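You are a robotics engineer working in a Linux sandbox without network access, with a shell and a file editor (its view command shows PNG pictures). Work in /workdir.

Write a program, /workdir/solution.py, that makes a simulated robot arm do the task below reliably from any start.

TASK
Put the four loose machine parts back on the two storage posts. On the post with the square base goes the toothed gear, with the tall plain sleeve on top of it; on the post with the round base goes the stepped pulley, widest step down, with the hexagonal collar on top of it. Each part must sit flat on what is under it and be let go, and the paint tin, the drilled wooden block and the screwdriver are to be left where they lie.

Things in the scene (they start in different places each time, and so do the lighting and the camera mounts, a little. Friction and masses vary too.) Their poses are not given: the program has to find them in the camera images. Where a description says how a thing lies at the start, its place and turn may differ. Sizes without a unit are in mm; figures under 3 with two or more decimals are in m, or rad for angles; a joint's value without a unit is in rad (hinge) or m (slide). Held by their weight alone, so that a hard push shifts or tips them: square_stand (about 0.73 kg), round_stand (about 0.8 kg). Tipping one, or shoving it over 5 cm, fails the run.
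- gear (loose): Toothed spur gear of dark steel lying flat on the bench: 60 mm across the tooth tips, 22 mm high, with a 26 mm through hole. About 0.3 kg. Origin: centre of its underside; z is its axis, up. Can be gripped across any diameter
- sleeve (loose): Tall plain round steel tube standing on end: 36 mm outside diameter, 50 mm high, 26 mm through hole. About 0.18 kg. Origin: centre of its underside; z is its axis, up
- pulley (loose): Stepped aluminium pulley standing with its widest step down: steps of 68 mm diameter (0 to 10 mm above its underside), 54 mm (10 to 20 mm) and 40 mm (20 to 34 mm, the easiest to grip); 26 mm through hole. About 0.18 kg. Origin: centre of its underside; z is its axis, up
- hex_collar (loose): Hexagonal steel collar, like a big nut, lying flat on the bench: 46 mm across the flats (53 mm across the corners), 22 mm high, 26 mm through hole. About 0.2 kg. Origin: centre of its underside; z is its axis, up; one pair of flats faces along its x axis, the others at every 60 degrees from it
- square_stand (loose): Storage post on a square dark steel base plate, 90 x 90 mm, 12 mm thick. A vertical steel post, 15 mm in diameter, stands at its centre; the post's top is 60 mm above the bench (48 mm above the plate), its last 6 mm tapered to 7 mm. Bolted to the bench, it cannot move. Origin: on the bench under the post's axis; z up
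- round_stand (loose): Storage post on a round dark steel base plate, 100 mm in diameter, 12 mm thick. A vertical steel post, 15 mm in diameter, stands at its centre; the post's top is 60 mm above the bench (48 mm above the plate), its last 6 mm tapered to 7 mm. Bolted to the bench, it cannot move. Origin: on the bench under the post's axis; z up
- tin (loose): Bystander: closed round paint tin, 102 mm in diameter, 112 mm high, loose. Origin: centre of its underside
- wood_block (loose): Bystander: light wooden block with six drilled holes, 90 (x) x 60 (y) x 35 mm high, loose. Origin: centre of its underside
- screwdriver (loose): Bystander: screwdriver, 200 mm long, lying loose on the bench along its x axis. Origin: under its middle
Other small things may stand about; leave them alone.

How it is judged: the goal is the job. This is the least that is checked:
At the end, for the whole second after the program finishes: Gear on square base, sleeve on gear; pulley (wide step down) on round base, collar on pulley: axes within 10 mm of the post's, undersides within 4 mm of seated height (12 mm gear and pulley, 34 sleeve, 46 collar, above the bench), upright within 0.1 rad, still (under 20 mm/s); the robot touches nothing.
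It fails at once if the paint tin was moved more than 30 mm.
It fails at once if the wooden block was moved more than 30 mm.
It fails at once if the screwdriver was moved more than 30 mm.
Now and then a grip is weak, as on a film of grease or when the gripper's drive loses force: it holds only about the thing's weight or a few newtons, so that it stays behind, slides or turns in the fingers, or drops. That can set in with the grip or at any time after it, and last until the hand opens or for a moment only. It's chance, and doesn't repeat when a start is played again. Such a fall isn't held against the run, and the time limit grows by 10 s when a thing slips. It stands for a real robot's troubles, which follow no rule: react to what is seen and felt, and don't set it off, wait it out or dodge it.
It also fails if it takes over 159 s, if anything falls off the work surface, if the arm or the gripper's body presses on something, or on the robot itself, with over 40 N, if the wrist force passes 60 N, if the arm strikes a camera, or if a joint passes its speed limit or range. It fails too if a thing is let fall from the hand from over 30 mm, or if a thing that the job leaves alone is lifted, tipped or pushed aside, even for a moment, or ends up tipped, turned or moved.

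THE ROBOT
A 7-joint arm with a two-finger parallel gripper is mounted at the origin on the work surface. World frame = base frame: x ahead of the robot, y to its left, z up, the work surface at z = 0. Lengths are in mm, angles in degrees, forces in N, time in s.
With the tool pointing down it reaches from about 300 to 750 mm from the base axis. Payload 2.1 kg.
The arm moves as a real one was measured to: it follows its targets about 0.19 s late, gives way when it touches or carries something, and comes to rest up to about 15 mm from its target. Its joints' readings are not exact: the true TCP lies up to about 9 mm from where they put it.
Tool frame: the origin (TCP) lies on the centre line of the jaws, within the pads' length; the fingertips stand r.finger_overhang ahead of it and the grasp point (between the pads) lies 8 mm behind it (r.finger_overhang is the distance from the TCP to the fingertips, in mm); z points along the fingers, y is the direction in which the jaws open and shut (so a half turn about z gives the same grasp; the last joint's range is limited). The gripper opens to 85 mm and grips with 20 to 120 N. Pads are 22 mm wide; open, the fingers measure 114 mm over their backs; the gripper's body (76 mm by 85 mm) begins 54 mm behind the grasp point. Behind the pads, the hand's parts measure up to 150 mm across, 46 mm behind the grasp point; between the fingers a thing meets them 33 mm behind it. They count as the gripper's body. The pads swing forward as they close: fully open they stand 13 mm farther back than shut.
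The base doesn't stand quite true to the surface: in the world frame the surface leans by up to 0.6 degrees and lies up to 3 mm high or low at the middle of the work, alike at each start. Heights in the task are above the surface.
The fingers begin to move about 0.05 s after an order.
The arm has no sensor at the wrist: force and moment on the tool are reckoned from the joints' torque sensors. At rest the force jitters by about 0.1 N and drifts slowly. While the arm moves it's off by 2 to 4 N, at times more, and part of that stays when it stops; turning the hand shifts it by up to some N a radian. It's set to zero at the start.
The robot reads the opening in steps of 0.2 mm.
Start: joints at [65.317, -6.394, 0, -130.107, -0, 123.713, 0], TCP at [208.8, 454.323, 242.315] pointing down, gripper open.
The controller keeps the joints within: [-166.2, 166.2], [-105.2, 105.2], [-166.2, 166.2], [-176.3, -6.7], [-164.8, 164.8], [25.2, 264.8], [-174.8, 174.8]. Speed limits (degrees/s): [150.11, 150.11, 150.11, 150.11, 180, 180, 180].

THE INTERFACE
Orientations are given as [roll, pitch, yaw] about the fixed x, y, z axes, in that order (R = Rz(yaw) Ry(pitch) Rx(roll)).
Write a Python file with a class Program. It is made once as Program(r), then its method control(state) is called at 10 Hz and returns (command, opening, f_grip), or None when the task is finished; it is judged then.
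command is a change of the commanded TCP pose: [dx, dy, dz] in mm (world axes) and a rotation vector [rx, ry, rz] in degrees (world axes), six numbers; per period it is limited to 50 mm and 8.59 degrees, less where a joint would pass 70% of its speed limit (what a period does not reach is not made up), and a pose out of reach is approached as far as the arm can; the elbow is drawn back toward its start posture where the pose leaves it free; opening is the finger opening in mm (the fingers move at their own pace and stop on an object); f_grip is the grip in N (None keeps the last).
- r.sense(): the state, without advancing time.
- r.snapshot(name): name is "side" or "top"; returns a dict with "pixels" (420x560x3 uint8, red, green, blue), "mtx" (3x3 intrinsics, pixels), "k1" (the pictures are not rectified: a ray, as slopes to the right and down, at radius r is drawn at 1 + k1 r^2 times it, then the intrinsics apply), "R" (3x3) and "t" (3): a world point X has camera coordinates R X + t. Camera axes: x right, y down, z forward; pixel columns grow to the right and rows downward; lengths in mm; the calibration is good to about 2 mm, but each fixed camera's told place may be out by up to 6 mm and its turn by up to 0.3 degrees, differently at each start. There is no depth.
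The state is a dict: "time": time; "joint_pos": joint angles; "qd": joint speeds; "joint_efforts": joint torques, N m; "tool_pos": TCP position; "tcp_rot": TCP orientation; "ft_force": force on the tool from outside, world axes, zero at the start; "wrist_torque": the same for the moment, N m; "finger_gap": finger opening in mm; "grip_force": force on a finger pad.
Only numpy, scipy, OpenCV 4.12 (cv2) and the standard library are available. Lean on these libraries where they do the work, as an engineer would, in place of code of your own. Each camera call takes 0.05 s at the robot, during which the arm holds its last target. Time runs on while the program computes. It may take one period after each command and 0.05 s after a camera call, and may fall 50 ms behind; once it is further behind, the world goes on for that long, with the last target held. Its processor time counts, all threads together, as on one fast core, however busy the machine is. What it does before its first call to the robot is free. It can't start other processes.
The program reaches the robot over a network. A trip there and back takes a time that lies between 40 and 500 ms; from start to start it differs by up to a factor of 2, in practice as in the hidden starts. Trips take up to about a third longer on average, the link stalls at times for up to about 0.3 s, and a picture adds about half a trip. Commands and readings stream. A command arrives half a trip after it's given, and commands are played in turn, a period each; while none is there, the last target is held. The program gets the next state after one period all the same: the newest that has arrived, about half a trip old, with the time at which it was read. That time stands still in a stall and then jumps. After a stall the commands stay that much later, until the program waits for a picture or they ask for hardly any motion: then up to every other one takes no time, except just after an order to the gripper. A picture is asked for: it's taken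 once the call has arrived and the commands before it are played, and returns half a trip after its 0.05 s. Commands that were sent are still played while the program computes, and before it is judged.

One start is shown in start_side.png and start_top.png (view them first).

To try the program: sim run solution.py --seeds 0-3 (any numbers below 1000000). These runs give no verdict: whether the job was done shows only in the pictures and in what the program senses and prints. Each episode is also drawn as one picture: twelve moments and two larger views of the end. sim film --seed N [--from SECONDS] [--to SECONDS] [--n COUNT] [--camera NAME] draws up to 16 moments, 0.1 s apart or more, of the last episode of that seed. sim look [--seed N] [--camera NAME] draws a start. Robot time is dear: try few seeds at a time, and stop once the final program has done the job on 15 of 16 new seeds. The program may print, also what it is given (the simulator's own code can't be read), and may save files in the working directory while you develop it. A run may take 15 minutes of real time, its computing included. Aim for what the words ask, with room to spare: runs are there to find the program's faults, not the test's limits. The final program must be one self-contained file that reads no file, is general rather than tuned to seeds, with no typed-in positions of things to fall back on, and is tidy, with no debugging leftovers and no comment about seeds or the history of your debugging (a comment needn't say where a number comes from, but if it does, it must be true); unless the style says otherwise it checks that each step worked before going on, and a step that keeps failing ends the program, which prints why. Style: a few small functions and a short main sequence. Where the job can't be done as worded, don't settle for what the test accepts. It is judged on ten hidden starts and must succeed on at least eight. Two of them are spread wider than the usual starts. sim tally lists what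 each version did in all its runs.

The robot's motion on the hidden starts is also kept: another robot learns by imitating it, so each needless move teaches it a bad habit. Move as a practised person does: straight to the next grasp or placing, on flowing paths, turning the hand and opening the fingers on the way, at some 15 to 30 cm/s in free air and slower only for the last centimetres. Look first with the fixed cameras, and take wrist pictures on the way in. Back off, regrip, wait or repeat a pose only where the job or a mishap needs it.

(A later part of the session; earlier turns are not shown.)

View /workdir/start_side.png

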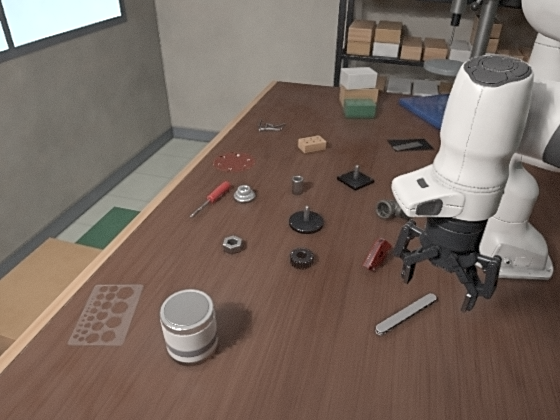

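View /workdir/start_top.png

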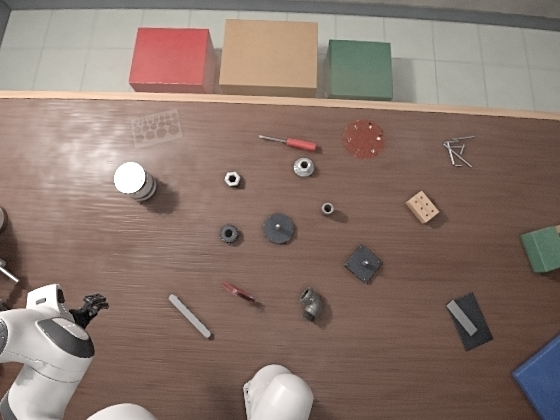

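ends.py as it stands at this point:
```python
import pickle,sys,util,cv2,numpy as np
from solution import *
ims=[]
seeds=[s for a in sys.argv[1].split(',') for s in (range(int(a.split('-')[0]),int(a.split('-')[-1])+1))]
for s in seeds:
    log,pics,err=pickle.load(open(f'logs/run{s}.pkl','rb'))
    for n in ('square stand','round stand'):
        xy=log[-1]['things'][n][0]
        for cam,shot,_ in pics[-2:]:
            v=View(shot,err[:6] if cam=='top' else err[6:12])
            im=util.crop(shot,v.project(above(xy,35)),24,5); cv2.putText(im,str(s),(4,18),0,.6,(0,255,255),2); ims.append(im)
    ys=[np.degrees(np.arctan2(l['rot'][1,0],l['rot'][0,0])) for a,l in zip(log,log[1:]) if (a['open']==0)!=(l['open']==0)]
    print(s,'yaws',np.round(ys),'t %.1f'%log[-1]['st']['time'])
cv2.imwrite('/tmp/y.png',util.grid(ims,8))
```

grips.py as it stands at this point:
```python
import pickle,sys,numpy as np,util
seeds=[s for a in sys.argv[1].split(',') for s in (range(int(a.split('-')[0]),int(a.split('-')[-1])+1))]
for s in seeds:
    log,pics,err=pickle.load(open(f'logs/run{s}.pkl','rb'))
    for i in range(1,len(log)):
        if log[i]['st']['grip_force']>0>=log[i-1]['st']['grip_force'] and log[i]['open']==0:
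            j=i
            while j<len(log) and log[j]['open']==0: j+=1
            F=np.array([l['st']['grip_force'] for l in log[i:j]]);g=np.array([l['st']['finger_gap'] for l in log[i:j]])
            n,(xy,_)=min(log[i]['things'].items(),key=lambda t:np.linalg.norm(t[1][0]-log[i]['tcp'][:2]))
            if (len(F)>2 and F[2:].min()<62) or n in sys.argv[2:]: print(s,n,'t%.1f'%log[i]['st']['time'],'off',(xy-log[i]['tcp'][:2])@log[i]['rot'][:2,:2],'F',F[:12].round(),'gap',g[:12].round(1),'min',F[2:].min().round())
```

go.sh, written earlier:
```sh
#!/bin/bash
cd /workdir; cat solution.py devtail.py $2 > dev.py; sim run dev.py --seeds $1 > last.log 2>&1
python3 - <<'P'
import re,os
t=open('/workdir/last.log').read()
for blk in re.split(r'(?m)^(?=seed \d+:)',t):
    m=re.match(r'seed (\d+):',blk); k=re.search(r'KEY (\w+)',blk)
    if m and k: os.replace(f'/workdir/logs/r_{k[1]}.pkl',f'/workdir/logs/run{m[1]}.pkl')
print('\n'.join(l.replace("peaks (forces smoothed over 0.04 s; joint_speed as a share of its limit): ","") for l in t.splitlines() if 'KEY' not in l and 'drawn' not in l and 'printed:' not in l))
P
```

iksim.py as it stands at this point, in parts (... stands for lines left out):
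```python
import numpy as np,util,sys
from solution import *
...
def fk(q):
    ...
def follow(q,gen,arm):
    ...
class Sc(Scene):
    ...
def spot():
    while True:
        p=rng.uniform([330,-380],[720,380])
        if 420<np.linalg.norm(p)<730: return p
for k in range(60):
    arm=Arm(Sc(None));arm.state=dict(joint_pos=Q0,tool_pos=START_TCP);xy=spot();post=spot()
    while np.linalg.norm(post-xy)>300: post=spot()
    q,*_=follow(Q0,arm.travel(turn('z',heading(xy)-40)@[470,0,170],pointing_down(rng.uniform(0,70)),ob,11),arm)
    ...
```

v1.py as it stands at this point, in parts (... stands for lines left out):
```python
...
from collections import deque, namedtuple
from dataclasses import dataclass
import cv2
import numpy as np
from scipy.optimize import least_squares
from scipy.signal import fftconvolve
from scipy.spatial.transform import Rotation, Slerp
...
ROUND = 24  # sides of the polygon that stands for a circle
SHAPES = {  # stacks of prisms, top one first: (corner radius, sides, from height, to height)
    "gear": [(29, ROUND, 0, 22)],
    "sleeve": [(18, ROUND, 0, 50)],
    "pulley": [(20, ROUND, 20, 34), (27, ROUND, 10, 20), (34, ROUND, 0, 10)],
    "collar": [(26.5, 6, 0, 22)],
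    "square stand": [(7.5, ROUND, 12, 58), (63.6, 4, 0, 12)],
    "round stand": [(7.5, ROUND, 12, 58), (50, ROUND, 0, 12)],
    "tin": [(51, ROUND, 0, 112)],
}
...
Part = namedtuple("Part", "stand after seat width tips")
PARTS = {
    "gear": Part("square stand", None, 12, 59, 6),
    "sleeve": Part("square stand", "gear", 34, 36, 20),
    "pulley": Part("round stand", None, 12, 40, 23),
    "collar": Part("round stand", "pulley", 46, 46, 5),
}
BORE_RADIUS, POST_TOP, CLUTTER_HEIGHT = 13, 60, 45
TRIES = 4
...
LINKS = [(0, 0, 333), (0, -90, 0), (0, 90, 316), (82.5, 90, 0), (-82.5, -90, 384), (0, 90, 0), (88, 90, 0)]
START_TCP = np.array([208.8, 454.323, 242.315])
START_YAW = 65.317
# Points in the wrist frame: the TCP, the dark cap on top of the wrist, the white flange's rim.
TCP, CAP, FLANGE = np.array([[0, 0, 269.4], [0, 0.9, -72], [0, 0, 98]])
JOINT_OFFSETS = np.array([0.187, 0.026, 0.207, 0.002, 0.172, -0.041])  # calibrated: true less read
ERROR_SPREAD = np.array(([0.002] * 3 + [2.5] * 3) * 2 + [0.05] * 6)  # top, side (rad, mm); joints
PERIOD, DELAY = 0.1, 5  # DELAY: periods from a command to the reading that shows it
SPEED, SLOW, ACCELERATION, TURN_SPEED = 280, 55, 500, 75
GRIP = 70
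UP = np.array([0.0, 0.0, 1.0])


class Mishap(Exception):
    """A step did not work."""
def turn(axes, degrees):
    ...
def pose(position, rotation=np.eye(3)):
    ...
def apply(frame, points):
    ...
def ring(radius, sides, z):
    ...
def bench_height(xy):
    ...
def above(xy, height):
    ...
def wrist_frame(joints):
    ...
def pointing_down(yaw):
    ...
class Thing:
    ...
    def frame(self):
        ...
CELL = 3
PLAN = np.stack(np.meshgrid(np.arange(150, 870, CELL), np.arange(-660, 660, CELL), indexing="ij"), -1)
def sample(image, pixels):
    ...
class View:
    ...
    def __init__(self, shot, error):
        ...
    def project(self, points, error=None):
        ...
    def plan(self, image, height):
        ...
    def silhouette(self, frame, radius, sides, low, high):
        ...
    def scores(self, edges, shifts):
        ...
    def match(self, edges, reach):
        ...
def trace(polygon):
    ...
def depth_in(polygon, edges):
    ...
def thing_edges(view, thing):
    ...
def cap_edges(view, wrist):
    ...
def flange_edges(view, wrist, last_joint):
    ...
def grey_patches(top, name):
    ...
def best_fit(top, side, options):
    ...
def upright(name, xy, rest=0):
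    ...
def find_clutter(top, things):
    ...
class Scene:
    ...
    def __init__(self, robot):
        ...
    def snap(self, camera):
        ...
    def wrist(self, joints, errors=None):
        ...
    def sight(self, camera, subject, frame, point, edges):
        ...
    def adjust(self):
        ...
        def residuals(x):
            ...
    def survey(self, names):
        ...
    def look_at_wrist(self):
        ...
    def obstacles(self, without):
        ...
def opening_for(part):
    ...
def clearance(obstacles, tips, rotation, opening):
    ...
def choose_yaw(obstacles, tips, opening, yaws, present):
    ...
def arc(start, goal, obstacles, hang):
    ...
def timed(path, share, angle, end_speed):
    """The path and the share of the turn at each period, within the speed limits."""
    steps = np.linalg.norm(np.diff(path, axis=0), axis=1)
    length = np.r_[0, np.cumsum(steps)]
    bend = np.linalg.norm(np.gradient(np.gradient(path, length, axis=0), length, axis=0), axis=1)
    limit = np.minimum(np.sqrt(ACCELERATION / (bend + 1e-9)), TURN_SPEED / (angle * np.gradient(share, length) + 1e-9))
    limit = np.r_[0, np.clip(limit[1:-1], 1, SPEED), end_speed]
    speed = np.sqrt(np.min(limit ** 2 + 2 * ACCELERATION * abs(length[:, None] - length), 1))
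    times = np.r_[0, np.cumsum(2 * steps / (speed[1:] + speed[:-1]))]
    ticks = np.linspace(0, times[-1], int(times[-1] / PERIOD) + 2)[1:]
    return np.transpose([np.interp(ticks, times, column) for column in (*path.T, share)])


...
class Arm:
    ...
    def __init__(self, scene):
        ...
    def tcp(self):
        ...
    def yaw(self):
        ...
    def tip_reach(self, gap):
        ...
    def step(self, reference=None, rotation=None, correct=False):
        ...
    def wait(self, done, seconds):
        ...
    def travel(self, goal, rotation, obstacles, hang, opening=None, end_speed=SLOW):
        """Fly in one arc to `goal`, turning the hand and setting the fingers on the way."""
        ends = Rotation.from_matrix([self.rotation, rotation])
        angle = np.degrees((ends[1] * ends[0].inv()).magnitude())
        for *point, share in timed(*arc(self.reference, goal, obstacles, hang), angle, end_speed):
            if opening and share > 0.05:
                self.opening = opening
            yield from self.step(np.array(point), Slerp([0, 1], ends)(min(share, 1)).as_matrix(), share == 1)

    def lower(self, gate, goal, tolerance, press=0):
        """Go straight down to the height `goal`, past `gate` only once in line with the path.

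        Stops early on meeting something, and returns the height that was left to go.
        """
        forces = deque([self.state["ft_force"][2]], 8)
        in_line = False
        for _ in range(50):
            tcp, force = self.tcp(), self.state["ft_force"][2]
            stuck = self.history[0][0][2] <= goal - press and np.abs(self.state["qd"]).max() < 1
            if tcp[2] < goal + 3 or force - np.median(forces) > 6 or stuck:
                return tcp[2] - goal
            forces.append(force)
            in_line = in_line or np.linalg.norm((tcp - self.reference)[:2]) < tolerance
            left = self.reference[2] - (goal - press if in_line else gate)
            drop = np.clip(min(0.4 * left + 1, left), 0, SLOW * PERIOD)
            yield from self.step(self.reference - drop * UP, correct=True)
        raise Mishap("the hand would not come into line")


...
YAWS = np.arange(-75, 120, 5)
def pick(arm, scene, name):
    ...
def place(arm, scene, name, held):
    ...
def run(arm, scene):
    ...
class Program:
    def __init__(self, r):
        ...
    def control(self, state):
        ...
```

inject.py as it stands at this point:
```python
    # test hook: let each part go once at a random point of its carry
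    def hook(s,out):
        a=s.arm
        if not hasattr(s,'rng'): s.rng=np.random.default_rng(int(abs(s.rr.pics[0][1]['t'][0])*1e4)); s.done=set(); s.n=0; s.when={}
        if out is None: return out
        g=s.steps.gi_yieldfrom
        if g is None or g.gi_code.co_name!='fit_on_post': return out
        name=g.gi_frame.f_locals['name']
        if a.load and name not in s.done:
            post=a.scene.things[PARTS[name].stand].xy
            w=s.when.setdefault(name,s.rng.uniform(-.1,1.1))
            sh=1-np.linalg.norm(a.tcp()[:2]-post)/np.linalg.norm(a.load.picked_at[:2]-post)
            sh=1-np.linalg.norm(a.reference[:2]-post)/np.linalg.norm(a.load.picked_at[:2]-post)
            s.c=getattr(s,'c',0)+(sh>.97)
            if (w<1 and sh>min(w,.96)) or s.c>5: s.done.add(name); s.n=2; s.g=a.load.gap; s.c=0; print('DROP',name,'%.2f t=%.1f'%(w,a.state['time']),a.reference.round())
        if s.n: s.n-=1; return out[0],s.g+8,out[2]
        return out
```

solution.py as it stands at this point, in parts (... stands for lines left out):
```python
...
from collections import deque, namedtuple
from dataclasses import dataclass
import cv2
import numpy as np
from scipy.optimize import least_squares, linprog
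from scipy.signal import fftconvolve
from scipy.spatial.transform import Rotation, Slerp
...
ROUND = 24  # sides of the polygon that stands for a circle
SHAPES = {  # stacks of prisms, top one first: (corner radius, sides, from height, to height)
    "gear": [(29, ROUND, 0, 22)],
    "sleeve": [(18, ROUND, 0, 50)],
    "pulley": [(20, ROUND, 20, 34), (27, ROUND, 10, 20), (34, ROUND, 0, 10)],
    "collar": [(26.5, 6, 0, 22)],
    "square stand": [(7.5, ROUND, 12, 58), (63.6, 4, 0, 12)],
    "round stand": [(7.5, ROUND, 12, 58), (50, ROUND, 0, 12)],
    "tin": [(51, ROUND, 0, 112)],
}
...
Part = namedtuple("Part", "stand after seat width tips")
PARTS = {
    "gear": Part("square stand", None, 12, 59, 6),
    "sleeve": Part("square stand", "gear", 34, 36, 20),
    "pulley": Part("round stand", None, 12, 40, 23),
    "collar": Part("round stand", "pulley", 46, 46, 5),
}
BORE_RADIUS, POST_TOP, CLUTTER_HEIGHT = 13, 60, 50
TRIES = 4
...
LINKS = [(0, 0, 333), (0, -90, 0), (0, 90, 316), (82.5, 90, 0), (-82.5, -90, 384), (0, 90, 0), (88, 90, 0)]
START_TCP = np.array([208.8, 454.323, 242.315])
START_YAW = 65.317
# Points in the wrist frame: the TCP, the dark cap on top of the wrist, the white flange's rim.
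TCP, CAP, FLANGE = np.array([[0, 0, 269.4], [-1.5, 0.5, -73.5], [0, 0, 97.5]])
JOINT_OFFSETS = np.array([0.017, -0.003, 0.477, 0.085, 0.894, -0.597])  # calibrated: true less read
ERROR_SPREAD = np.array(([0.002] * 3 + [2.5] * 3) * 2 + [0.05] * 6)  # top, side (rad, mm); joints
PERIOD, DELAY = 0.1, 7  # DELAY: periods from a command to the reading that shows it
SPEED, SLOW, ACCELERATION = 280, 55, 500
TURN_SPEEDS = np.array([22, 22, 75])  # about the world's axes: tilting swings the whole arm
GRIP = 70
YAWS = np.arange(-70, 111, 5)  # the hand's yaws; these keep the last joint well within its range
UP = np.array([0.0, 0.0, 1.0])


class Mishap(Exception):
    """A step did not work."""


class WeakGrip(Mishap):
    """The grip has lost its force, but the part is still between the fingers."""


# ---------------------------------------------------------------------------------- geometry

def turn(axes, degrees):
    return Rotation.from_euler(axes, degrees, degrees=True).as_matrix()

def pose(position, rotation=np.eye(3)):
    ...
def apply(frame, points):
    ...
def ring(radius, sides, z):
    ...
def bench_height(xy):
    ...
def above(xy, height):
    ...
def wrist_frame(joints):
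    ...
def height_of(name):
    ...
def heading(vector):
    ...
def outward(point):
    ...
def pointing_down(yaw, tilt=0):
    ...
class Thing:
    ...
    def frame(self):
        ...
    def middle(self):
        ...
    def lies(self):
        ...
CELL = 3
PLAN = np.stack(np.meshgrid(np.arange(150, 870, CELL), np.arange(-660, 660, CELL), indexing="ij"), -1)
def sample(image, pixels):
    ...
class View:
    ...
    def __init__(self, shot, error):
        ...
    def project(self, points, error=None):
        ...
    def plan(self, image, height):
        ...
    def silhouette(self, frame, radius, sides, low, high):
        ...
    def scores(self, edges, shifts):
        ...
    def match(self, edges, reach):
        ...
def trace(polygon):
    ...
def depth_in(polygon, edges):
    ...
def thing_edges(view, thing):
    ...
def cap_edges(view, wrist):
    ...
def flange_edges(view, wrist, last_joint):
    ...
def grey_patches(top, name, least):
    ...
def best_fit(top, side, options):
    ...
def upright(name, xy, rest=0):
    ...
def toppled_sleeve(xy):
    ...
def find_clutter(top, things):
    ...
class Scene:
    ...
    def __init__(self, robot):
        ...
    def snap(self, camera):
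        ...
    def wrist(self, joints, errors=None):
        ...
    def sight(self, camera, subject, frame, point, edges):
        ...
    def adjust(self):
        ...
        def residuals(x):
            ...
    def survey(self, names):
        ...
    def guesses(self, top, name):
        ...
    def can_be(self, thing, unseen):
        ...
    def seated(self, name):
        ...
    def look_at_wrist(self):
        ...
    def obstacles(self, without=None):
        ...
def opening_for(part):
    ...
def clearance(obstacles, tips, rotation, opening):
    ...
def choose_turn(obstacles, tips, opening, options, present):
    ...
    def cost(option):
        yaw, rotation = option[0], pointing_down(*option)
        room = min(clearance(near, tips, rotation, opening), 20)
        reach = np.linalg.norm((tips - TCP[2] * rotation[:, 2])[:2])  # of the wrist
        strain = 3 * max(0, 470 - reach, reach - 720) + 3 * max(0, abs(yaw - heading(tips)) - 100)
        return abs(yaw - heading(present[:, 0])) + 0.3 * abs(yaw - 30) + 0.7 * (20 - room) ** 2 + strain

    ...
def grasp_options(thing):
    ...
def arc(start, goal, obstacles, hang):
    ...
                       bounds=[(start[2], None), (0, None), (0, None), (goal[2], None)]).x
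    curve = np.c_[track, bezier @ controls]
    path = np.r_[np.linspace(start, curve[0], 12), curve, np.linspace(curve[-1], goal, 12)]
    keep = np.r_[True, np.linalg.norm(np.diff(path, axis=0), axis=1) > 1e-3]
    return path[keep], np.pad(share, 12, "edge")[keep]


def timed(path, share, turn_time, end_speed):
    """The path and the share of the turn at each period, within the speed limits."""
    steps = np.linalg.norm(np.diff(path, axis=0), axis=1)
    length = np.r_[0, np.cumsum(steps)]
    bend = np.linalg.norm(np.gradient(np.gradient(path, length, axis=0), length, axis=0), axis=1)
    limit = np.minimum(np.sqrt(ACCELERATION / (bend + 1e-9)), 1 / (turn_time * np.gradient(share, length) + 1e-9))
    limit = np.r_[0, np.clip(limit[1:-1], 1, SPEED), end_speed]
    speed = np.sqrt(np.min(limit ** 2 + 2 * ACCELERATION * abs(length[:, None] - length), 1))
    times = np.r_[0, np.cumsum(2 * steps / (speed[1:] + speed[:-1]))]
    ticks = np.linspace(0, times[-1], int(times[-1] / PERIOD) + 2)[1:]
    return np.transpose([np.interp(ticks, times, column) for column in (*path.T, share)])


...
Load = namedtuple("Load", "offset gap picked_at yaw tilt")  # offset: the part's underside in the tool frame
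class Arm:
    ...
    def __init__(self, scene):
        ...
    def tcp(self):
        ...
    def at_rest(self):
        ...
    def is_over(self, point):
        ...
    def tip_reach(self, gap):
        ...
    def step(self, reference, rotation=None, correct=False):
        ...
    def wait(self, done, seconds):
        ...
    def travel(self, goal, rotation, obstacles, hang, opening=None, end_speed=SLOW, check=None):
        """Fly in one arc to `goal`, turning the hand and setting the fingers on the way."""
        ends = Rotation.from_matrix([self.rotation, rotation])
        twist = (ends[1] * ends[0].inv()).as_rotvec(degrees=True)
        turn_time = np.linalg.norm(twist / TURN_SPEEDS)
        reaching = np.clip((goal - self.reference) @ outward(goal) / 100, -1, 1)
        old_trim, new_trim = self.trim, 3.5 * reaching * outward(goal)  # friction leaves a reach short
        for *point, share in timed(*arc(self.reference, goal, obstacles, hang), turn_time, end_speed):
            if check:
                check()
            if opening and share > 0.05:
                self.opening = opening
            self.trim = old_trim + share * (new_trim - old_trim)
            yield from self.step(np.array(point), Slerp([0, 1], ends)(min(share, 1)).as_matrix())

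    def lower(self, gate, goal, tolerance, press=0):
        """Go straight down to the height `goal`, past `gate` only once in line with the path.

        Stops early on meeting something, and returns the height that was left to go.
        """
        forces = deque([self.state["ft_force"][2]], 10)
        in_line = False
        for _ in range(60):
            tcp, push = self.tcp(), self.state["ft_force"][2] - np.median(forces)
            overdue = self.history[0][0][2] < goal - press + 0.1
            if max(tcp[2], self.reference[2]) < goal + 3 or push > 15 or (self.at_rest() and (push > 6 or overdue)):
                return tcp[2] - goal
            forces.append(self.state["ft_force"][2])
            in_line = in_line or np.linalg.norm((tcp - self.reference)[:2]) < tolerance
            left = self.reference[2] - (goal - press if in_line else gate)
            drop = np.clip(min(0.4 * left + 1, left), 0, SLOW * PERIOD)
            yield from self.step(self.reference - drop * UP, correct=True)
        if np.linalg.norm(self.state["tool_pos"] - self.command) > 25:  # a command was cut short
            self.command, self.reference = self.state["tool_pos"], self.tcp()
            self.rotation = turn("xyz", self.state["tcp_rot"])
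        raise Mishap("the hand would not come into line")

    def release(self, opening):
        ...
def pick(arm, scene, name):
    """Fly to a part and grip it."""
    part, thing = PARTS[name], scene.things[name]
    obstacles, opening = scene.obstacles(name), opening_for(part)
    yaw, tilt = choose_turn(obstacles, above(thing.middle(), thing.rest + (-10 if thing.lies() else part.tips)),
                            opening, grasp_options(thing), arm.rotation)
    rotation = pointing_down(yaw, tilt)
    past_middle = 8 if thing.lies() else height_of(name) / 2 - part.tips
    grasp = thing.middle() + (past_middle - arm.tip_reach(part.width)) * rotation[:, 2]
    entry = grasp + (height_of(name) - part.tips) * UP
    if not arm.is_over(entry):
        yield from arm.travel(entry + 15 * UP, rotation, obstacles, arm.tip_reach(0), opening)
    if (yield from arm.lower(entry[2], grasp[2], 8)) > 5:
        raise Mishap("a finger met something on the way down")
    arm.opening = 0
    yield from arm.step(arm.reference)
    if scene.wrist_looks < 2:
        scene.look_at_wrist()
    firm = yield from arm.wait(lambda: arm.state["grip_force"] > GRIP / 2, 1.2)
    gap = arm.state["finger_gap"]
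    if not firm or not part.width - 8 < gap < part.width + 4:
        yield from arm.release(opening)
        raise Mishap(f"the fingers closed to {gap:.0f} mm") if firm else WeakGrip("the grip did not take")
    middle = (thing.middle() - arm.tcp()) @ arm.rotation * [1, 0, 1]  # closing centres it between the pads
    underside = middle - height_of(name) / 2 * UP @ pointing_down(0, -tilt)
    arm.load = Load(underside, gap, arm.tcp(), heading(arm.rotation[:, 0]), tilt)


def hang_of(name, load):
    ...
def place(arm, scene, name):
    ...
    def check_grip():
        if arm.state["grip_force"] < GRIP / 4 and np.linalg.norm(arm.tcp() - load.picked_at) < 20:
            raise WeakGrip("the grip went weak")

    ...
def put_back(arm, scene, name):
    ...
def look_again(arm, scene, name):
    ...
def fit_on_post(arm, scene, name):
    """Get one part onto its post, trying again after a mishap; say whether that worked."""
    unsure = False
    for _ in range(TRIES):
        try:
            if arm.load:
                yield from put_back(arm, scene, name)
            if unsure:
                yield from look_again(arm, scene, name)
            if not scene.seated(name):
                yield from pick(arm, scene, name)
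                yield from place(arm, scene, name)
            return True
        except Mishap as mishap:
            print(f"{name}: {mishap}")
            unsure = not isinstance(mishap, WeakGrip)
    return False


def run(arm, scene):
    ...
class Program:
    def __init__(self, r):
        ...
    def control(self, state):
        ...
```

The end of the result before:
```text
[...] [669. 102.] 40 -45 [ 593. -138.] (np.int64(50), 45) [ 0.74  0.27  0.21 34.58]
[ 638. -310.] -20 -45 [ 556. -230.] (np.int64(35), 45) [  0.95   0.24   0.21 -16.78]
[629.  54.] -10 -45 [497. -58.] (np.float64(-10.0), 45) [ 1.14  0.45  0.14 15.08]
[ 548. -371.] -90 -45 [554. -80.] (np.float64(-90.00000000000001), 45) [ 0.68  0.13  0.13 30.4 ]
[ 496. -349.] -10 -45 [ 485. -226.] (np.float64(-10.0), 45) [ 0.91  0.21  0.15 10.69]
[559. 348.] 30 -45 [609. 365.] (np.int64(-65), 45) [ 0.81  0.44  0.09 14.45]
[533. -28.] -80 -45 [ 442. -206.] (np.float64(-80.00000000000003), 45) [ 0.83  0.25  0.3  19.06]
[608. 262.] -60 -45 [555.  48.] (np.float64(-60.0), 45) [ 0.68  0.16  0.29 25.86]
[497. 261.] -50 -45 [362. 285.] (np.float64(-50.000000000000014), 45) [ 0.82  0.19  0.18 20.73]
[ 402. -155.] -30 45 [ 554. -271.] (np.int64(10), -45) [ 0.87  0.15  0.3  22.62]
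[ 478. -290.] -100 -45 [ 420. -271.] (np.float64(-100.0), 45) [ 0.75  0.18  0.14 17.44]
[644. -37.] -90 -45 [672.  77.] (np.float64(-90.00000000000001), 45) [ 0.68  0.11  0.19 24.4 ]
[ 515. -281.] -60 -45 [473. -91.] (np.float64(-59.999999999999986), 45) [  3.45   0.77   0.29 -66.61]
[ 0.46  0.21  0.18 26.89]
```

```bash
cd /workdir; cp solution.py keep.py; for v in "470 720 100 470" "520 790 100 470" "520 790 100 560" "500 820 90 560" "500 820 80 600"; do set -- $v; sed -e "s/470 - reach, reach - 720/$1 - reach, reach - $2/; s/heading(tips)) - 100/heading(tips)) - $3/" keep.py > solution.py; sed "s/@\[470,0,170\]/@[$4,0,170]/" iksim.py > ik2.py; echo "== $v"; python3 ik2.py | sed 's/np.[a-z0-9]*//g' | cut -c1-120; done; cp keep.py solution.py
```

```text
== 470 720 100 470
[ 578. -175.] 0 -45 [ 615. -247.] ((60), 45) [ 0.52  0.33  0.24 -1.16]
[575. 325.] -30 -45 [502. 345.] ((-30.000000000000036), 45) [ 0.69  0.17  0.21 26.89]
[503. 328.] 20 -45 [559.  41.] ((45), 45) [1.01 0.5  0.31 4.  ]
[498.  -8.] -30 45 [ 450. -175.] ((55), -45) [ 1.56  0.2   0.28 31.1 ]
[464. 376.] 0 -45 [673. 237.] ((-70), 45) [ 1.54  0.39  0.09 21.59]
[ 666. -192.] -20 -45 [ 609. -253.] ((60), 45) [  0.84   0.51   0.11 -36.24]
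[669. 102.] 40 -45 [ 593. -138.] ((50), 45) [ 0.74  0.27  0.21 34.58]
[ 638. -310.] -20 -45 [ 556. -230.] ((35), 45) [  0.95   0.24   0.21 -16.78]
[629.  54.] -10 -45 [497. -58.] ((-10.0), 45) [ 1.14  0.45  0.14 15.08]
[ 548. -371.] -90 -45 [554. -80.] ((-90.00000000000001), 45) [ 0.68  0.13  0.13 30.4 ]
[ 496. -349.] -10 -45 [ 485. -226.] ((-10.0), 45) [ 0.91  0.21  0.15 10.69]
[559. 348.] 30 -45 [609. 365.] ((-65), 45) [ 0.81  0.44  0.09 14.45]
[533. -28.] -80 -45 [ 442. -206.] ((-80.00000000000003), 45) [ 0.83  0.25  0.3  19.06]
[608. 262.] -60 -45 [555.  48.] ((-60.0), 45) [ 0.68  0.16  0.29 25.86]
[497. 261.] -50 -45 [362. 285.] ((-50.000000000000014), 45) [ 0.82  0.19  0.18 20.73]
[ 402. -155.] -30 45 [ 554. -271.] ((10), -45) [ 0.87  0.15  0.3  22.62]
[ 478. -290.] -100 -45 [ 420. -271.] ((-100.0), 45) [ 0.75  0.18  0.14 17.44]
[644. -37.] -90 -45 [672.  77.] ((-90.00000000000001), 45) [ 0.68  0.11  0.19 24.4 ]
[ 515. -281.] -60 -45 [473. -91.] ((-59.999999999999986), 45) [  3.45   0.77   0.29 -66.61]
[ 0.46  0.21  0.18 26.89]
== 520 790 100 470
[ 578. -175.] 0 45 [ 615. -247.] ((15), -45) [ 1.08  2.31  0.17 -1.64]
[575. 325.] -30 -45 [502. 345.] ((-30.000000000000036), 45) [ 0.69  0.17  0.21 26.89]
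[503. 328.] 20 45 [559.  41.] ((75), -45) [ 1.43  2.44  0.22 -1.  ]
[498.  -8.] -30 45 [ 450. -175.] ((70), -45) [ 1.56  0.19  0.26 31.24]
[ 666. -192.] -20 -45 [ 609. -253.] ((30), 45) [  0.84   0.59   0.3  -34.48]
[ 556. -232.] 0 45 [535.  18.] ((80), -45) [ 0.91  0.68  0.14 10.55]
[669. 102.] 40 -45 [ 593. -138.] ((40.0), 45) [ 0.74  0.27  0.27 34.58]
[ 638. -310.] -20 -45 [ 556. -230.] ((-20.0), 45) [  0.95   1.09   0.77 -12.15]
[629.  54.] -10 45 [497. -58.] ((80), -45) [   33.99   324.97     0.25 -4053.7 ]
[ 548. -371.] -90 -45 [554. -80.] ((-90.00000000000001), 45) [ 0.68  0.13  0.13 30.4 ]
[ 496. -349.] -10 45 [ 485. -226.] ((50), -45) [  0.97   1.29   0.2  -84.37]
[559. 348.] 30 -45 [609. 365.] ((-45), 45) [ 0.81  0.49  0.16 14.45]
[533. -28.] -80 -45 [ 442. -206.] ((-80.00000000000003), 45) [ 0.83  0.25  0.3  19.06]
[608. 262.] -60 -45 [555.  48.] ((-60.0), 45) [ 0.68  0.16  0.29 25.86]
[497. 261.] -50 -45 [362. 285.] ((-40), 45) [ 0.82  0.19  0.19 20.73]
[ 402. -155.] -30 45 [ 554. -271.] ((25), -45) [ 0.87  0.16  0.3  25.26]
[ 666. -174.] 40 -45 [593.  52.] ((39.99999999999997), 45) [ 0.28  0.27  0.49 -1.05]
[ 478. -290.] -100 -45 [ 420. -271.] ((-100.0), 45) [ 0.75  0.18  0.14 17.44]
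[644. -37.] -90 -45 [672.  77.] ((-90.00000000000001), 45) [ 0.68  0.11  0.19 24.4 ]
[ 0.47  0.2   0.2  27.03]
== 520 790 100 560
[ 578. -175.] 0 45 [ 615. -247.] ((15), -45) [  1.39   3.55   0.17 -22.87]
[503. 328.] 20 45 [559.  41.] ((75), -45) [ 3.61  1.85  0.22 -4.37]
[ 666. -192.] -20 -45 [ 609. -253.] ((30), 45) [  1.38   0.39   0.3  -29.89]
[ 556. -232.] 0 45 [535.  18.] ((80), -45) [ 0.72  0.68  0.14 11.4 ]
[ 638. -310.] -20 -45 [ 556. -230.] ((-20.0), 45) [  1.26   1.77   1.6  -75.14]
[629.  54.] -10 45 [497. -58.] ((80), -45) [    2.07   443.58   237.23 -8987.71]
[ 548. -371.] -90 -45 [554. -80.] ((-90.00000000000001), 45) [ 0.7   0.13  0.13 38.54]
[ 496. -349.] -10 45 [ 485. -226.] ((50), -45) [ 0.99  0.75  0.22 16.6 ]
[559. 348.] 30 -45 [609. 365.] ((-45), 45) [ 1.08  0.53  0.16 12.02]
[533. -28.] -80 -45 [ 442. -206.] ((-80.00000000000003), 45) [ 0.9  0.2  0.6 -3.9]
[497. 261.] -50 -45 [362. 285.] ((-40), 45) [ 0.79  0.16  0.21 28.27]
[ 666. -174.] 40 -45 [593.  52.] ((39.99999999999997), 45) [ 0.17  0.27  0.49 -1.01]
[ 478. -290.] -100 -45 [ 420. -271.] ((-100.0), 45) [ 0.81  0.15  0.15 29.49]
[644. -37.] -90 -45 [672.  77.] ((-90.00000000000001), 45) [ 0.67  0.11  0.18 16.09]
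[ 0.34  0.2   0.2  29.22]
== 500 820 90 560
[ 578. -175.] 0 45 [ 615. -247.] ((5), -45) [  1.39   2.18   0.18 -25.8 ]
[503. 328.] 20 45 [559.  41.] ((70), -45) [ 3.61  1.75  0.22 -4.37]
[649.  96.] 20 45 [704. -99.] ((19.999999999999986), -45) [   110.76    575.17    307.06 -12927.13]
[ 666. -192.] -20 -45 [ 609. -253.] ((15), 45) [    1.38    66.42   203.21 -5098.86]
[ 556. -232.] 0 45 [535.  18.] ((75), -45) [ 0.72  0.7   0.16 11.41]
[631. 363.] -10 -45 [565. 351.] ((-10.0), 45) [0.31 4.17 6.54 9.61]
[ 638. -310.] -20 -45 [ 556. -230.] ((-20.0), 45) [  1.26   1.77   1.6  -75.14]
[629.  54.] -10 45 [497. -58.] ((75), -45) [    2.07   617.57     3.79 -9602.9 ]
[404. 276.] 40 45 [394. 291.] ((-45), -45) [ 0.23  0.23  0.69 26.32]
[ 548. -371.] -90 -45 [554. -80.] ((-90.00000000000001), 45) [ 0.7   0.13  0.13 38.54]
[ 496. -349.] -10 45 [ 485. -226.] ((45), -45) [ 0.99  0.77  0.23 16.35]
[559. 348.] 30 45 [609. 365.] ((30.0), -45) [   23.38   286.76     0.19 -7641.38]
[533. -28.] -80 -45 [ 442. -206.] ((-80.00000000000003), 45) [ 0.9   0.2   0.57 -2.77]
[497. 261.] -50 -45 [362. 285.] ((-50.000000000000014), 45) [ 0.79  0.16  0.2  28.27]
[ 666. -174.] 40 -45 [593.  52.] ((39.99999999999997), 45) [ 0.17  0.27  0.49 -1.01]
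[ 478. -290.] -100 -45 [ 420. -271.] ((-100.0), 45) [ 0.81  0.15  0.15 29.49]
[644. -37.] -90 -45 [672.  77.] ((-70), 45) [ 0.67  0.1   0.32 16.09]
[ 0.34  0.21  0.21 28.88]
== 500 820 80 600
[ 578. -175.] 0 45 [ 615. -247.] ((5), -45) [  1.03   2.7    0.2  -97.61]
[503. 328.] 20 45 [559.  41.] ((70), -45) [  1.07   3.18   0.22 -11.67]
[649.  96.] 20 45 [704. -99.] ((19.999999999999986), -45) [   10.12   446.53     0.17 -8618.69]
[ 666. -192.] -20 -45 [ 609. -253.] ((15), 45) [  3.28   7.73   5.56 -76.72]
[ 556. -232.] 0 45 [535.  18.] ((75), -45) [ 0.7   0.7   0.17 11.2 ]
[631. 363.] -10 -45 [565. 351.] ((-10.0), 45) [    0.31    14.36   327.44 -8948.19]
[ 638. -310.] -20 -45 [ 556. -230.] ((-20.0), 45) [  1.7    2.13   1.04 -75.27]
[629.  54.] -10 45 [497. -58.] ((75), -45) [    2.1    330.3      0.31 -4467.32]
[404. 276.] 40 45 [394. 291.] ((-45), -45) [ 0.22  0.23  0.69 26.33]
[ 548. -371.] -90 -45 [554. -80.] ((-90.00000000000001), 45) [ 0.67  0.13  0.13 38.54]
[ 496. -349.] -10 45 [ 485. -226.] ((45), -45) [ 1.04  0.9   0.23 10.93]
[559. 348.] 30 45 [609. 365.] ((30.0), -45) [  185.16   300.84     5.41 -7393.51]
[533. -28.] -80 -45 [ 442. -206.] ((-80.00000000000003), 45) [ 0.73  0.2   0.52 -1.49]
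[ 666. -174.] 40 -45 [593.  52.] ((39.99999999999997), 45) [ 0.16  0.27  0.49 -1.  ]
[ 478. -290.] -100 -45 [ 420. -271.] ((-100.0), 45) [ 0.74  0.15  0.15 29.53]
[ 0.32  0.21  0.21 29.31]
```

```bash
cd /workdir; python3 - <<'E'
s=open('solution.py').read()
def rep(a,b):
    global s
    assert a in s,a
    s=s.replace(a,b)
rep('''        twist = (ends[1] * ends[0].inv()).as_rotvec(degrees=True)
        turn_time = np.linalg.norm(twist / TURN_SPEEDS)
''','''        angle = np.degrees((ends[1] * ends[0].inv()).magnitude())
        pace = 1 if max(self.rotation[2, 2], rotation[2, 2]) < -0.9 else 0.35  # tilting swings the whole arm
''')
rep("hang), turn_time, end_speed)","hang), angle, end_speed, pace)")
rep("def timed(path, share, turn_time, end_speed)","def timed(path, share, angle, end_speed, pace)")
rep("1 / (turn_time * np.gradient","TURN_SPEED / (angle * np.gradient")
rep("speed = np.sqrt(np.min(limit ** 2","speed = pace * np.sqrt(np.min(limit ** 2")
rep("SPEED, SLOW, ACCELERATION = 280, 55, 500\nTURN_SPEEDS = np.array([22, 22, 75])  # about the world's axes: tilting swings the whole arm","SPEED, SLOW, ACCELERATION, TURN_SPEED = 280, 55, 500, 75")
rep("3 * max(0, abs(yaw - heading(tips)) - 100)","3 * max(0, abs(yaw - heading(tips)) + abs(option[1]) - 125)")
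rep("470 - reach, reach - 720","450 - reach, reach - 700")
open('solution.py','w').write(s)
E
python3 iksim.py | sed 's/np.[a-z0-9]*//g' | cut -c1-120
```

```text
[ 578. -175.] 0 -45 [ 615. -247.] ((65), 45) [ 0.27  0.42  0.15 -5.06]
[498.  -8.] -30 45 [ 450. -175.] ((50), -45) [ 0.71  0.26  0.18 33.67]
[464. 376.] 0 -45 [673. 237.] ((-70), 45) [ 1.08  0.4   0.1  21.55]
[ 666. -192.] -20 -45 [ 609. -253.] ((65), 45) [    0.4    337.52     0.66 -7505.93]
[ 556. -232.] 0 -45 [535.  18.] ((40), 45) [ 0.21  0.52  0.13 -0.84]
[ 638. -310.] -20 -45 [ 556. -230.] ((45), 45) [  0.35   0.47   0.07 -24.84]
[565. 118.] -10 -45 [656. -90.] ((80), 45) [ 0.92  0.27  0.17 20.19]
[ 548. -371.] -90 -45 [554. -80.] ((-90.00000000000001), 45) [ 0.68  0.15  0.11 28.27]
[ 405. -329.] -100 -45 [ 485. -157.] ((-100.0), 45) [ 0.69  0.24  0.13 19.3 ]
[ 570. -134.] -40 -45 [610. -12.] ((-70), 45) [     0.69    434.68    345.46 -14147.96]
[ 478. -290.] -100 -45 [ 420. -271.] ((-100.0), 45) [ 1.07  0.2   0.14 19.37]
[ 515. -281.] -60 -45 [473. -91.] ((-59.999999999999986), 45) [  1.84   0.22   0.26 -26.91]
[ 0.28  0.26  0.14 26.6 ]
```

```bash
cd /workdir; python3 - <<'E'
s=open('solution.py').read()
def rep(a,b):
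    global s
    assert a in s,a
    s=s.replace(a,b)
rep('''    """A step did not work."""


class WeakGrip(Mishap):
    """The grip has lost its force, but the part is still between the fingers."""
''','''    """A step did not work. `look` says whether the part or its stand may have moved."""

    def __init__(self, what, look=True):
        super().__init__(what)
        self.look = look
''')
rep('''raise Mishap(f"the fingers closed to {gap:.0f} mm") if firm else WeakGrip("the grip did not take")''','''raise Mishap(f"the fingers closed to {gap:.0f} mm, " + ("firmly" if firm else "weakly"), look=not fits)''')
rep('''    if not firm or not part.width - 8 < gap < part.width + 4:
''','''    fits = part.width - 8 < gap < part.width + 4
    if not (firm and fits):
''')
rep('WeakGrip("the grip went weak")','Mishap("the grip went weak", look=False)')
rep("unsure = not isinstance(mishap, WeakGrip)","unsure = mishap.look")
rep('Mishap("the hand would not come into line")','Mishap("the hand would not come into line", look=False)')
rep("for _ in range(60):","for _ in range(50):")
rep("TRIES = 4","TRIES = 5")
open('solution.py','w').write(s)
i=open('inject.py').read()
i=i.replace("        if a.load and name not in s.done:","        if name in ('pulley','collar'): s.ended=False; return None\n        if a.load and name=='sleeve' and name not in s.done:").replace("uniform(-.1,1.1)","uniform(.45,.9)")
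i+='''
del PARTS['pulley'], PARTS['collar']
_gp=grey_patches
'''
open('inject2.py','w').write(i.replace("del PARTS['pulley'], PARTS['collar']\n_gp=grey_patches\n","").replace("        if name in ('pulley','collar'): s.ended=False; return None\n","")+'''
_fit=fit_on_post
def fit_on_post(arm, scene, name):
    if name in ('pulley','collar'): return True
    return (yield from _fit(arm, scene, name))
''')
E
./go.sh 100,105-110 inject2.py; ls -t pics | head -1
```

```text
seed 100: ran (46.94 s, 1.07 s of it while the program computed)
  {'wrist_N': 14.57, 'joint_speed': 0.5}
    DROP sleeve 0.46 t=15.4 [453.  12. 109.]
    sleeve: it slipped out of the fingers
    All four parts are on their posts
    end at 36.5
seed 105: ran (44.65 s, 1.04 s of it while the program computed)
  {'wrist_N': 10.84, 'joint_speed': 0.29}
    DROP sleeve 0.67 t=16.8 [442. 237. 124.]
    sleeve: it slipped out of the fingers
    All four parts are on their posts
    end at 38.2
seed 106: ran (48.24 s, 0.9 s of it while the program computed)
  {'wrist_N': 16.63, 'joint_speed': 0.63}
    DROP sleeve 0.59 t=16.2 [578.  81. 116.]
    sleeve: it slipped out of the fingers
    All four parts are on their posts
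    end at 37.6
seed 107: ran (48.81 s, 1.1 s of it while the program computed)
  {'wrist_N': 17.43, 'joint_speed': 0.58}
    sleeve: the fingers closed to 34 mm, weakly
    DROP sleeve 0.46 t=18.6 [586. 283. 123.]
    sleeve: it slipped out of the fingers
    All four parts are on their posts
    end at 39.9
seed 108: ran (34.02 s, 0.92 s of it while the program computed)
  {'wrist_N': 14.3, 'joint_speed': 0.43}
    DROP sleeve 0.86 t=18.2 [ 422. -212.  124.]
    sleeve: it slipped out of the fingers
    All four parts are on their posts
    end at 28.9
seed 109: ran (42.23 s, 0.92 s of it while the program computed)
  {'wrist_N': 11.74, 'joint_speed': 0.41}
    DROP sleeve 0.69 t=15.3 [513. 135. 124.]
    sleeve: it slipped out of the fingers
    All four parts are on their posts
    end at 34.9
seed 110: ran (51.67 s, 0.99 s of it while the program computed)
  {'wrist_N': 12.73, 'joint_speed': 0.4}
    DROP sleeve 0.83 t=17.1 [ 380. -267.  123.]
    sleeve: it slipped out of the fingers
    All four parts are on their posts
    end at 39.9
7 run
film_70_110.png
```

```bash
cd /workdir; python3 ends.py 100,105-110 >/dev/null; python3 - <<'E'
import pickle,numpy as np
for s in (100,105,106,107,108,109,110):
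    log,pics,err=pickle.load(open(f'logs/run{s}.pkl','rb'))
    print(s,'max tilt %.0f'%max(np.degrees(np.arccos(-min(1,max(-1,l['rot'][2,2])))) for l in log),'max F %.0f'%max(np.linalg.norm(l['st']['ft_force']) for l in log))
E
sim film --seed 106 --from 20 --to 39 --n 16
```

View /tmp/y.png

```text
100 max tilt 45 max F 5
105 max tilt 45 max F 6
106 max tilt 45 max F 6
107 max tilt 45 max F 5
108 max tilt 0 max F 5
109 max tilt 45 max F 11
110 max tilt 45 max F 8
picture: /workdir/pics/part_1_106.png
```

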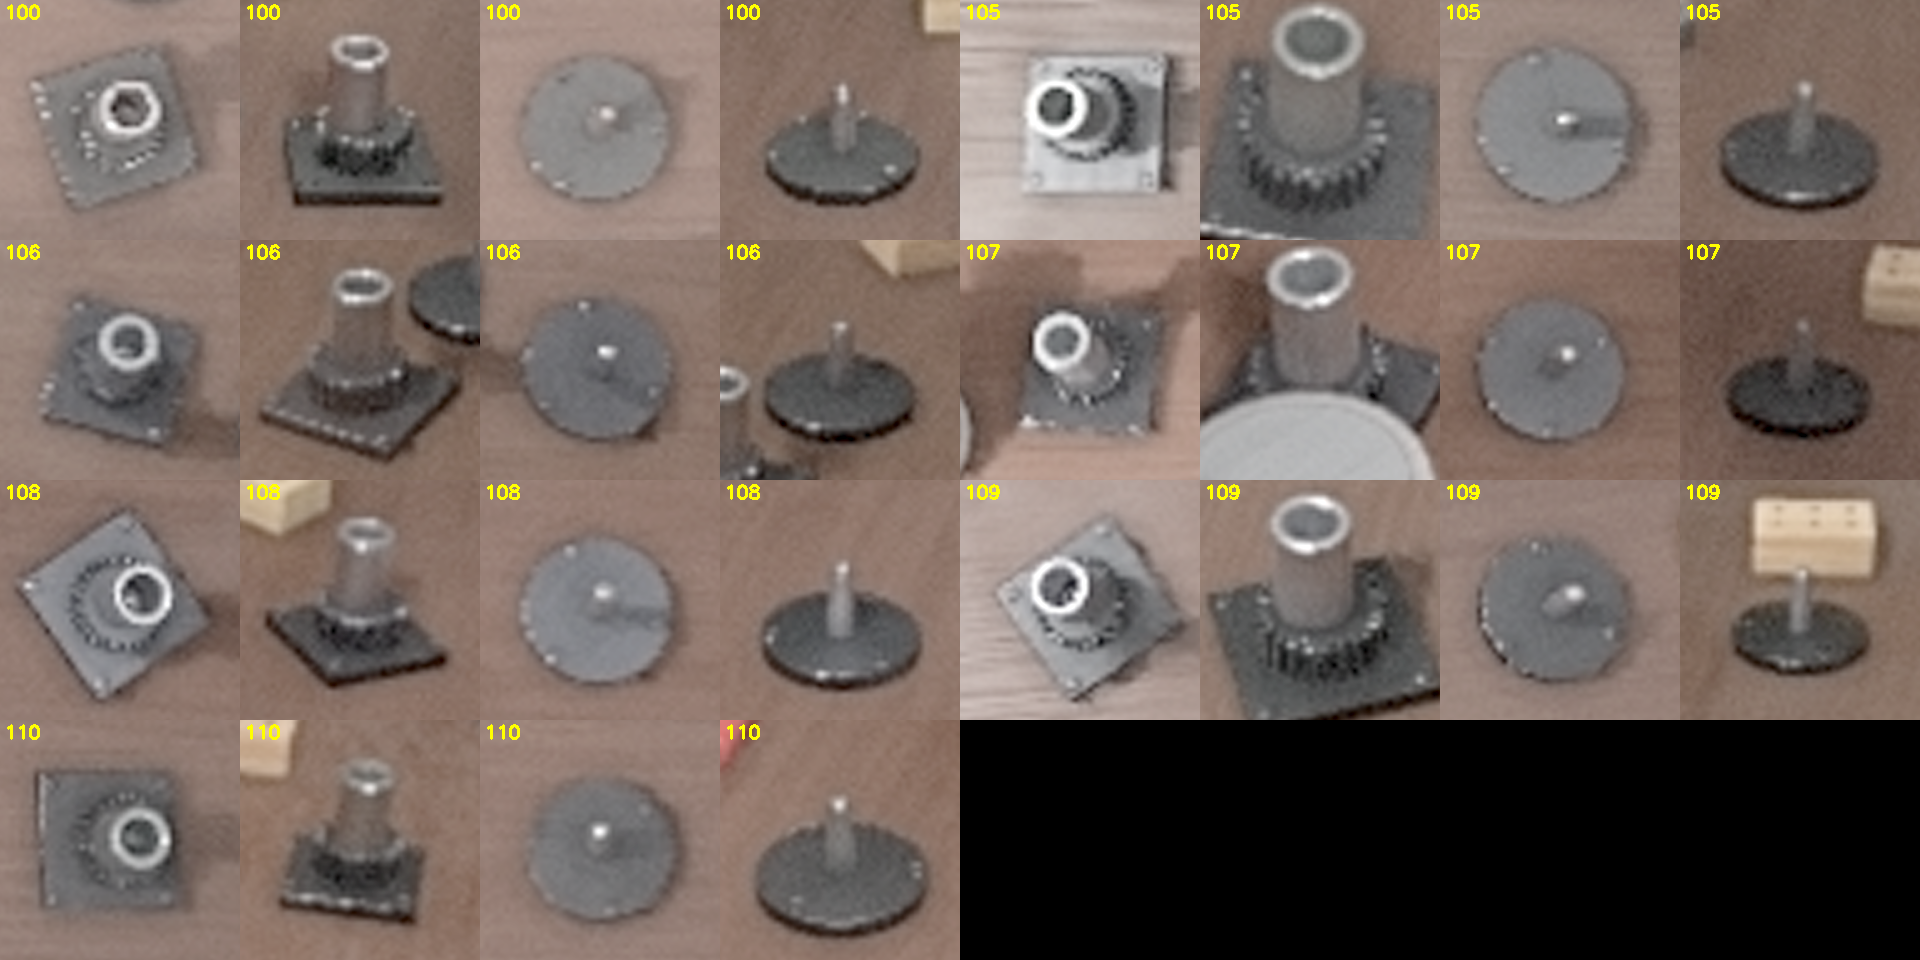

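```bash
cd /workdir; python3 grips.py 107 sleeve; cp logs/run107.pkl /tmp/a107.pkl; ./go.sh 107 inject2.py; python3 grips.py 107 sleeve; python3 grips.py 100-110
```

View /workdir/pics/part_1_106.png

```text
107 gear t6.6 off [-1.59 -1.69] F [36. 36. 36. 36. 35. 35. 35. 35. 35. 35. 35. 35.] gap [59.2 59.2 59.2 59.2 59.2 59.2 59.2 59.2 59.2 59.2 59.2 59.2] min 35.0
107 sleeve t15.8 off [ 2.13 -0.8 ] F [10. 10. 10. 10. 10. 10. 10. 10. 10. 10. 10.] gap [34.4 34.4 34.4 34.4 34.4 34.4 34.4 34.4 34.4 34.4 34.4] min 10.0
107 sleeve t17.8 off [ 1.57 -1.24] F [70. 71. 71. 71. 71. 70. 70. 70. 70. 70. 70. 37.] gap [33.5 33.5 33.5 33.5 33.5 33.5 33.5 33.5 33.5 33.5 33.5 34.2] min 0.0
107 sleeve t29.9 off [-18.6   -0.36] F [ 0. 70. 71. 71. 71. 71. 70. 70. 70. 70. 70. 70.] gap [38.9 33.5 33.5 33.5 33.5 33.5 33.5 33.5 33.5 33.5 33.5 33.5] min 70.0
seed 107: ran (53.74 s, 1.21 s of it while the program computed)
  {'wrist_N': 17.72, 'joint_speed': 0.48}
    DROP sleeve 0.46 t=16.8 [586. 283. 123.]
    sleeve: it slipped out of the fingers
    sleeve: it was let go 9 mm early
    All four parts are on their posts
    end at 49.2
1 run
107 sleeve t16.0 off [ 2.49 -1.  ] F [70. 70. 70. 70. 70. 77. 77. 77. 77. 77. 77.  0.] gap [34.6 34.6 34.6 34.6 34.6 33.5 33.5 33.5 33.5 33.5 33.5 37.1] min 0.0
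107 sleeve t28.2 off [17.22 -1.55] F [71. 71. 71. 71. 71. 71. 71. 71. 71. 71. 71. 71.] gap [33.3 33.3 33.3 33.3 33.3 33.3 33.3 33.3 33.3 33.3 33.3 33.3] min 71.0
100 sleeve t14.2 off [-1.7  -2.72] F [70. 70. 70. 70. 70. 70. 70. 70. 70. 70. 70. 70.] gap [33.7 33.7 33.7 33.7 33.7 33.7 33.7 33.7 33.7 33.7 33.7 33.7] min 0.0
101 gear t5.8 off [-1.95 -3.55] F [78. 78. 78. 78. 78. 77. 77. 77. 77. 77. 77. 77.] gap [58.6 58.6 58.6 58.6 58.6 58.6 58.6 58.6 58.6 58.6 58.6 58.6] min 0.0
101 sleeve t23.0 off [-1.88  0.42] F [70. 70. 70. 70. 70. 70. 70. 70. 70. 70. 70. 70.] gap [34.8 34.8 34.8 34.8 34.8 34.8 34.8 34.8 34.8 34.8 34.8 34.8] min 0.0
101 pulley t41.2 off [-1.25 -2.26] F [19. 70. 70. 71. 71. 71. 71. 70. 70. 70. 70. 70.] gap [39.1 36.8 36.8 36.8 36.8 36.8 36.8 36.8 36.8 36.8 36.8 36.8] min 0.0
101 pulley t50.4 off [ 0.43 -1.45] F [38. 71. 59. 20. 19. 19. 19. 19. 19. 19. 19. 19.] gap [38.1 36.8 37.3 38.3 38.3 38.3 38.3 38.3 38.3 38.3 38.3 38.3] min 19.0
101 collar t60.4 off [2.35 0.37] F [75. 75. 75. 75. 75. 75. 75. 75. 75. 75. 75.  0.] gap [44.5 44.5 44.5 44.5 44.5 44.5 44.5 44.5 44.5 44.5 44.5 48. ] min 0.0
102 pulley t5.0 off [-3.86 -5.02] F [73. 73. 73. 73. 73. 72. 72. 72. 72. 72. 30.  0.] gap [36.6 36.6 36.6 36.6 36.6 36.6 36.6 36.6 36.6 36.6 38.3 44.7] min 0.0
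102 gear t20.5 off [-1.09 -0.55] F [79. 76. 76. 76. 76. 76. 76. 76. 76. 76. 76.  0.] gap [59.  59.  59.  59.  59.  59.  59.  59.  59.  59.  59.  66.2] min 0.0
102 sleeve t35.2 off [-1.85 -1.32] F [70. 70. 70. 70. 70. 70. 70. 70. 70. 70. 70.  0.] gap [33.7 33.7 33.7 33.7 33.7 33.7 33.7 33.7 33.7 33.7 33.7 41.4] min 0.0
102 collar t51.0 off [-1.54 -2.59] F [74. 74. 74. 74. 74. 74. 74. 74. 74. 74. 74. 74.] gap [44.5 44.5 44.5 44.5 44.5 44.5 44.5 44.5 44.5 44.5 44.5 44.5] min 0.0
103 pulley t4.8 off [-7.04  4.47] F [70. 70. 70. 70. 70. 70. 70. 70. 70. 70. 70. 70.] gap [36.4 36.4 36.4 36.4 36.4 36.4 36.4 36.4 36.4 36.4 36.4 36.4] min 0.0
103 gear t19.4 off [3.75 0.77] F [ 0. 76. 77. 77. 77. 77. 77. 77. 76. 76. 76. 76.] gap [63.3 58.8 58.8 58.8 58.8 58.8 58.8 58.8 58.8 58.8 58.8 58.8] min 0.0
103 sleeve t34.5 off [-2.9  0.8] F [ 1. 70. 70. 70. 70. 70. 70. 70. 70. 70. 70. 70.] gap [38.9 35.  35.  35.  35.  35.  35.  35.  35.  35.  35.  35. ] min 0.0
104 gear t5.1 off [-4.24  2.67] F [76. 76. 76. 76. 76. 76. 76. 76. 76. 76. 76. 76.] gap [58.8 58.8 58.8 58.8 58.8 58.8 58.8 58.8 58.8 58.8 58.8 58.8] min 0.0
104 pulley t15.3 off [ 0.32 -2.85] F [74. 74. 74. 74. 74. 74. 74. 74. 74. 74. 74. 74.] gap [36.6 36.6 36.6 36.6 36.6 36.6 36.6 36.6 36.6 36.6 36.6 36.6] min 0.0
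104 sleeve t31.2 off [ 1.14 -1.22] F [29. 70. 79. 80. 49. 48. 48. 48. 48. 48. 48. 48.] gap [35.2 34.2 33.3 33.3 33.7 33.7 33.7 33.7 33.7 33.7 33.7 33.7] min 0.0
104 collar t47.5 off [-0.66 -1.19] F [73. 73. 73. 73. 73. 73. 73. 73. 73. 73. 73. 73.] gap [44.7 44.7 44.7 44.7 44.7 44.7 44.7 44.7 44.7 44.7 44.7 44.7] min 0.0
105 sleeve t15.0 off [-2.89 -1.35] F [70. 70. 70. 70. 70. 70. 70. 70. 70. 70. 70. 70.] gap [34.6 34.6 34.6 34.6 34.6 34.6 34.6 34.6 34.6 34.6 34.6 34.6] min 0.0
106 sleeve t14.7 off [-3.38 -1.86] F [70. 70. 70. 70. 70. 70. 70. 70. 70. 70. 70. 70.] gap [34.6 34.6 34.6 34.6 34.6 34.6 34.6 34.6 34.6 34.6 34.6 34.6] min 0.0
107 sleeve t16.0 off [ 2.49 -1.  ] F [70. 70. 70. 70. 70. 77. 77. 77. 77. 77. 77.  0.] gap [34.6 34.6 34.6 34.6 34.6 33.5 33.5 33.5 33.5 33.5 33.5 37.1] min 0.0
108 sleeve t15.7 off [-0.66 -2.81] F [70. 70. 70. 70. 70. 70. 70. 70. 70. 70. 70. 70.] gap [35. 35. 35. 35. 35. 35. 35. 35. 35. 35. 35. 35.] min 0.0
109 sleeve t13.2 off [ 0.14 -2.61] F [71. 71. 71. 71. 71. 71. 71. 71. 71. 71. 71. 71.] gap [33.5 33.5 33.5 33.5 33.5 33.5 33.5 33.5 33.5 33.5 33.5 33.5] min 0.0
110 sleeve t15.5 off [-0.6  -2.48] F [70. 70. 70. 70. 70. 70. 70. 70. 70. 70. 70. 70.] gap [35. 35. 35. 35. 35. 35. 35. 35. 35. 35. 35. 35.] min 0.0
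```

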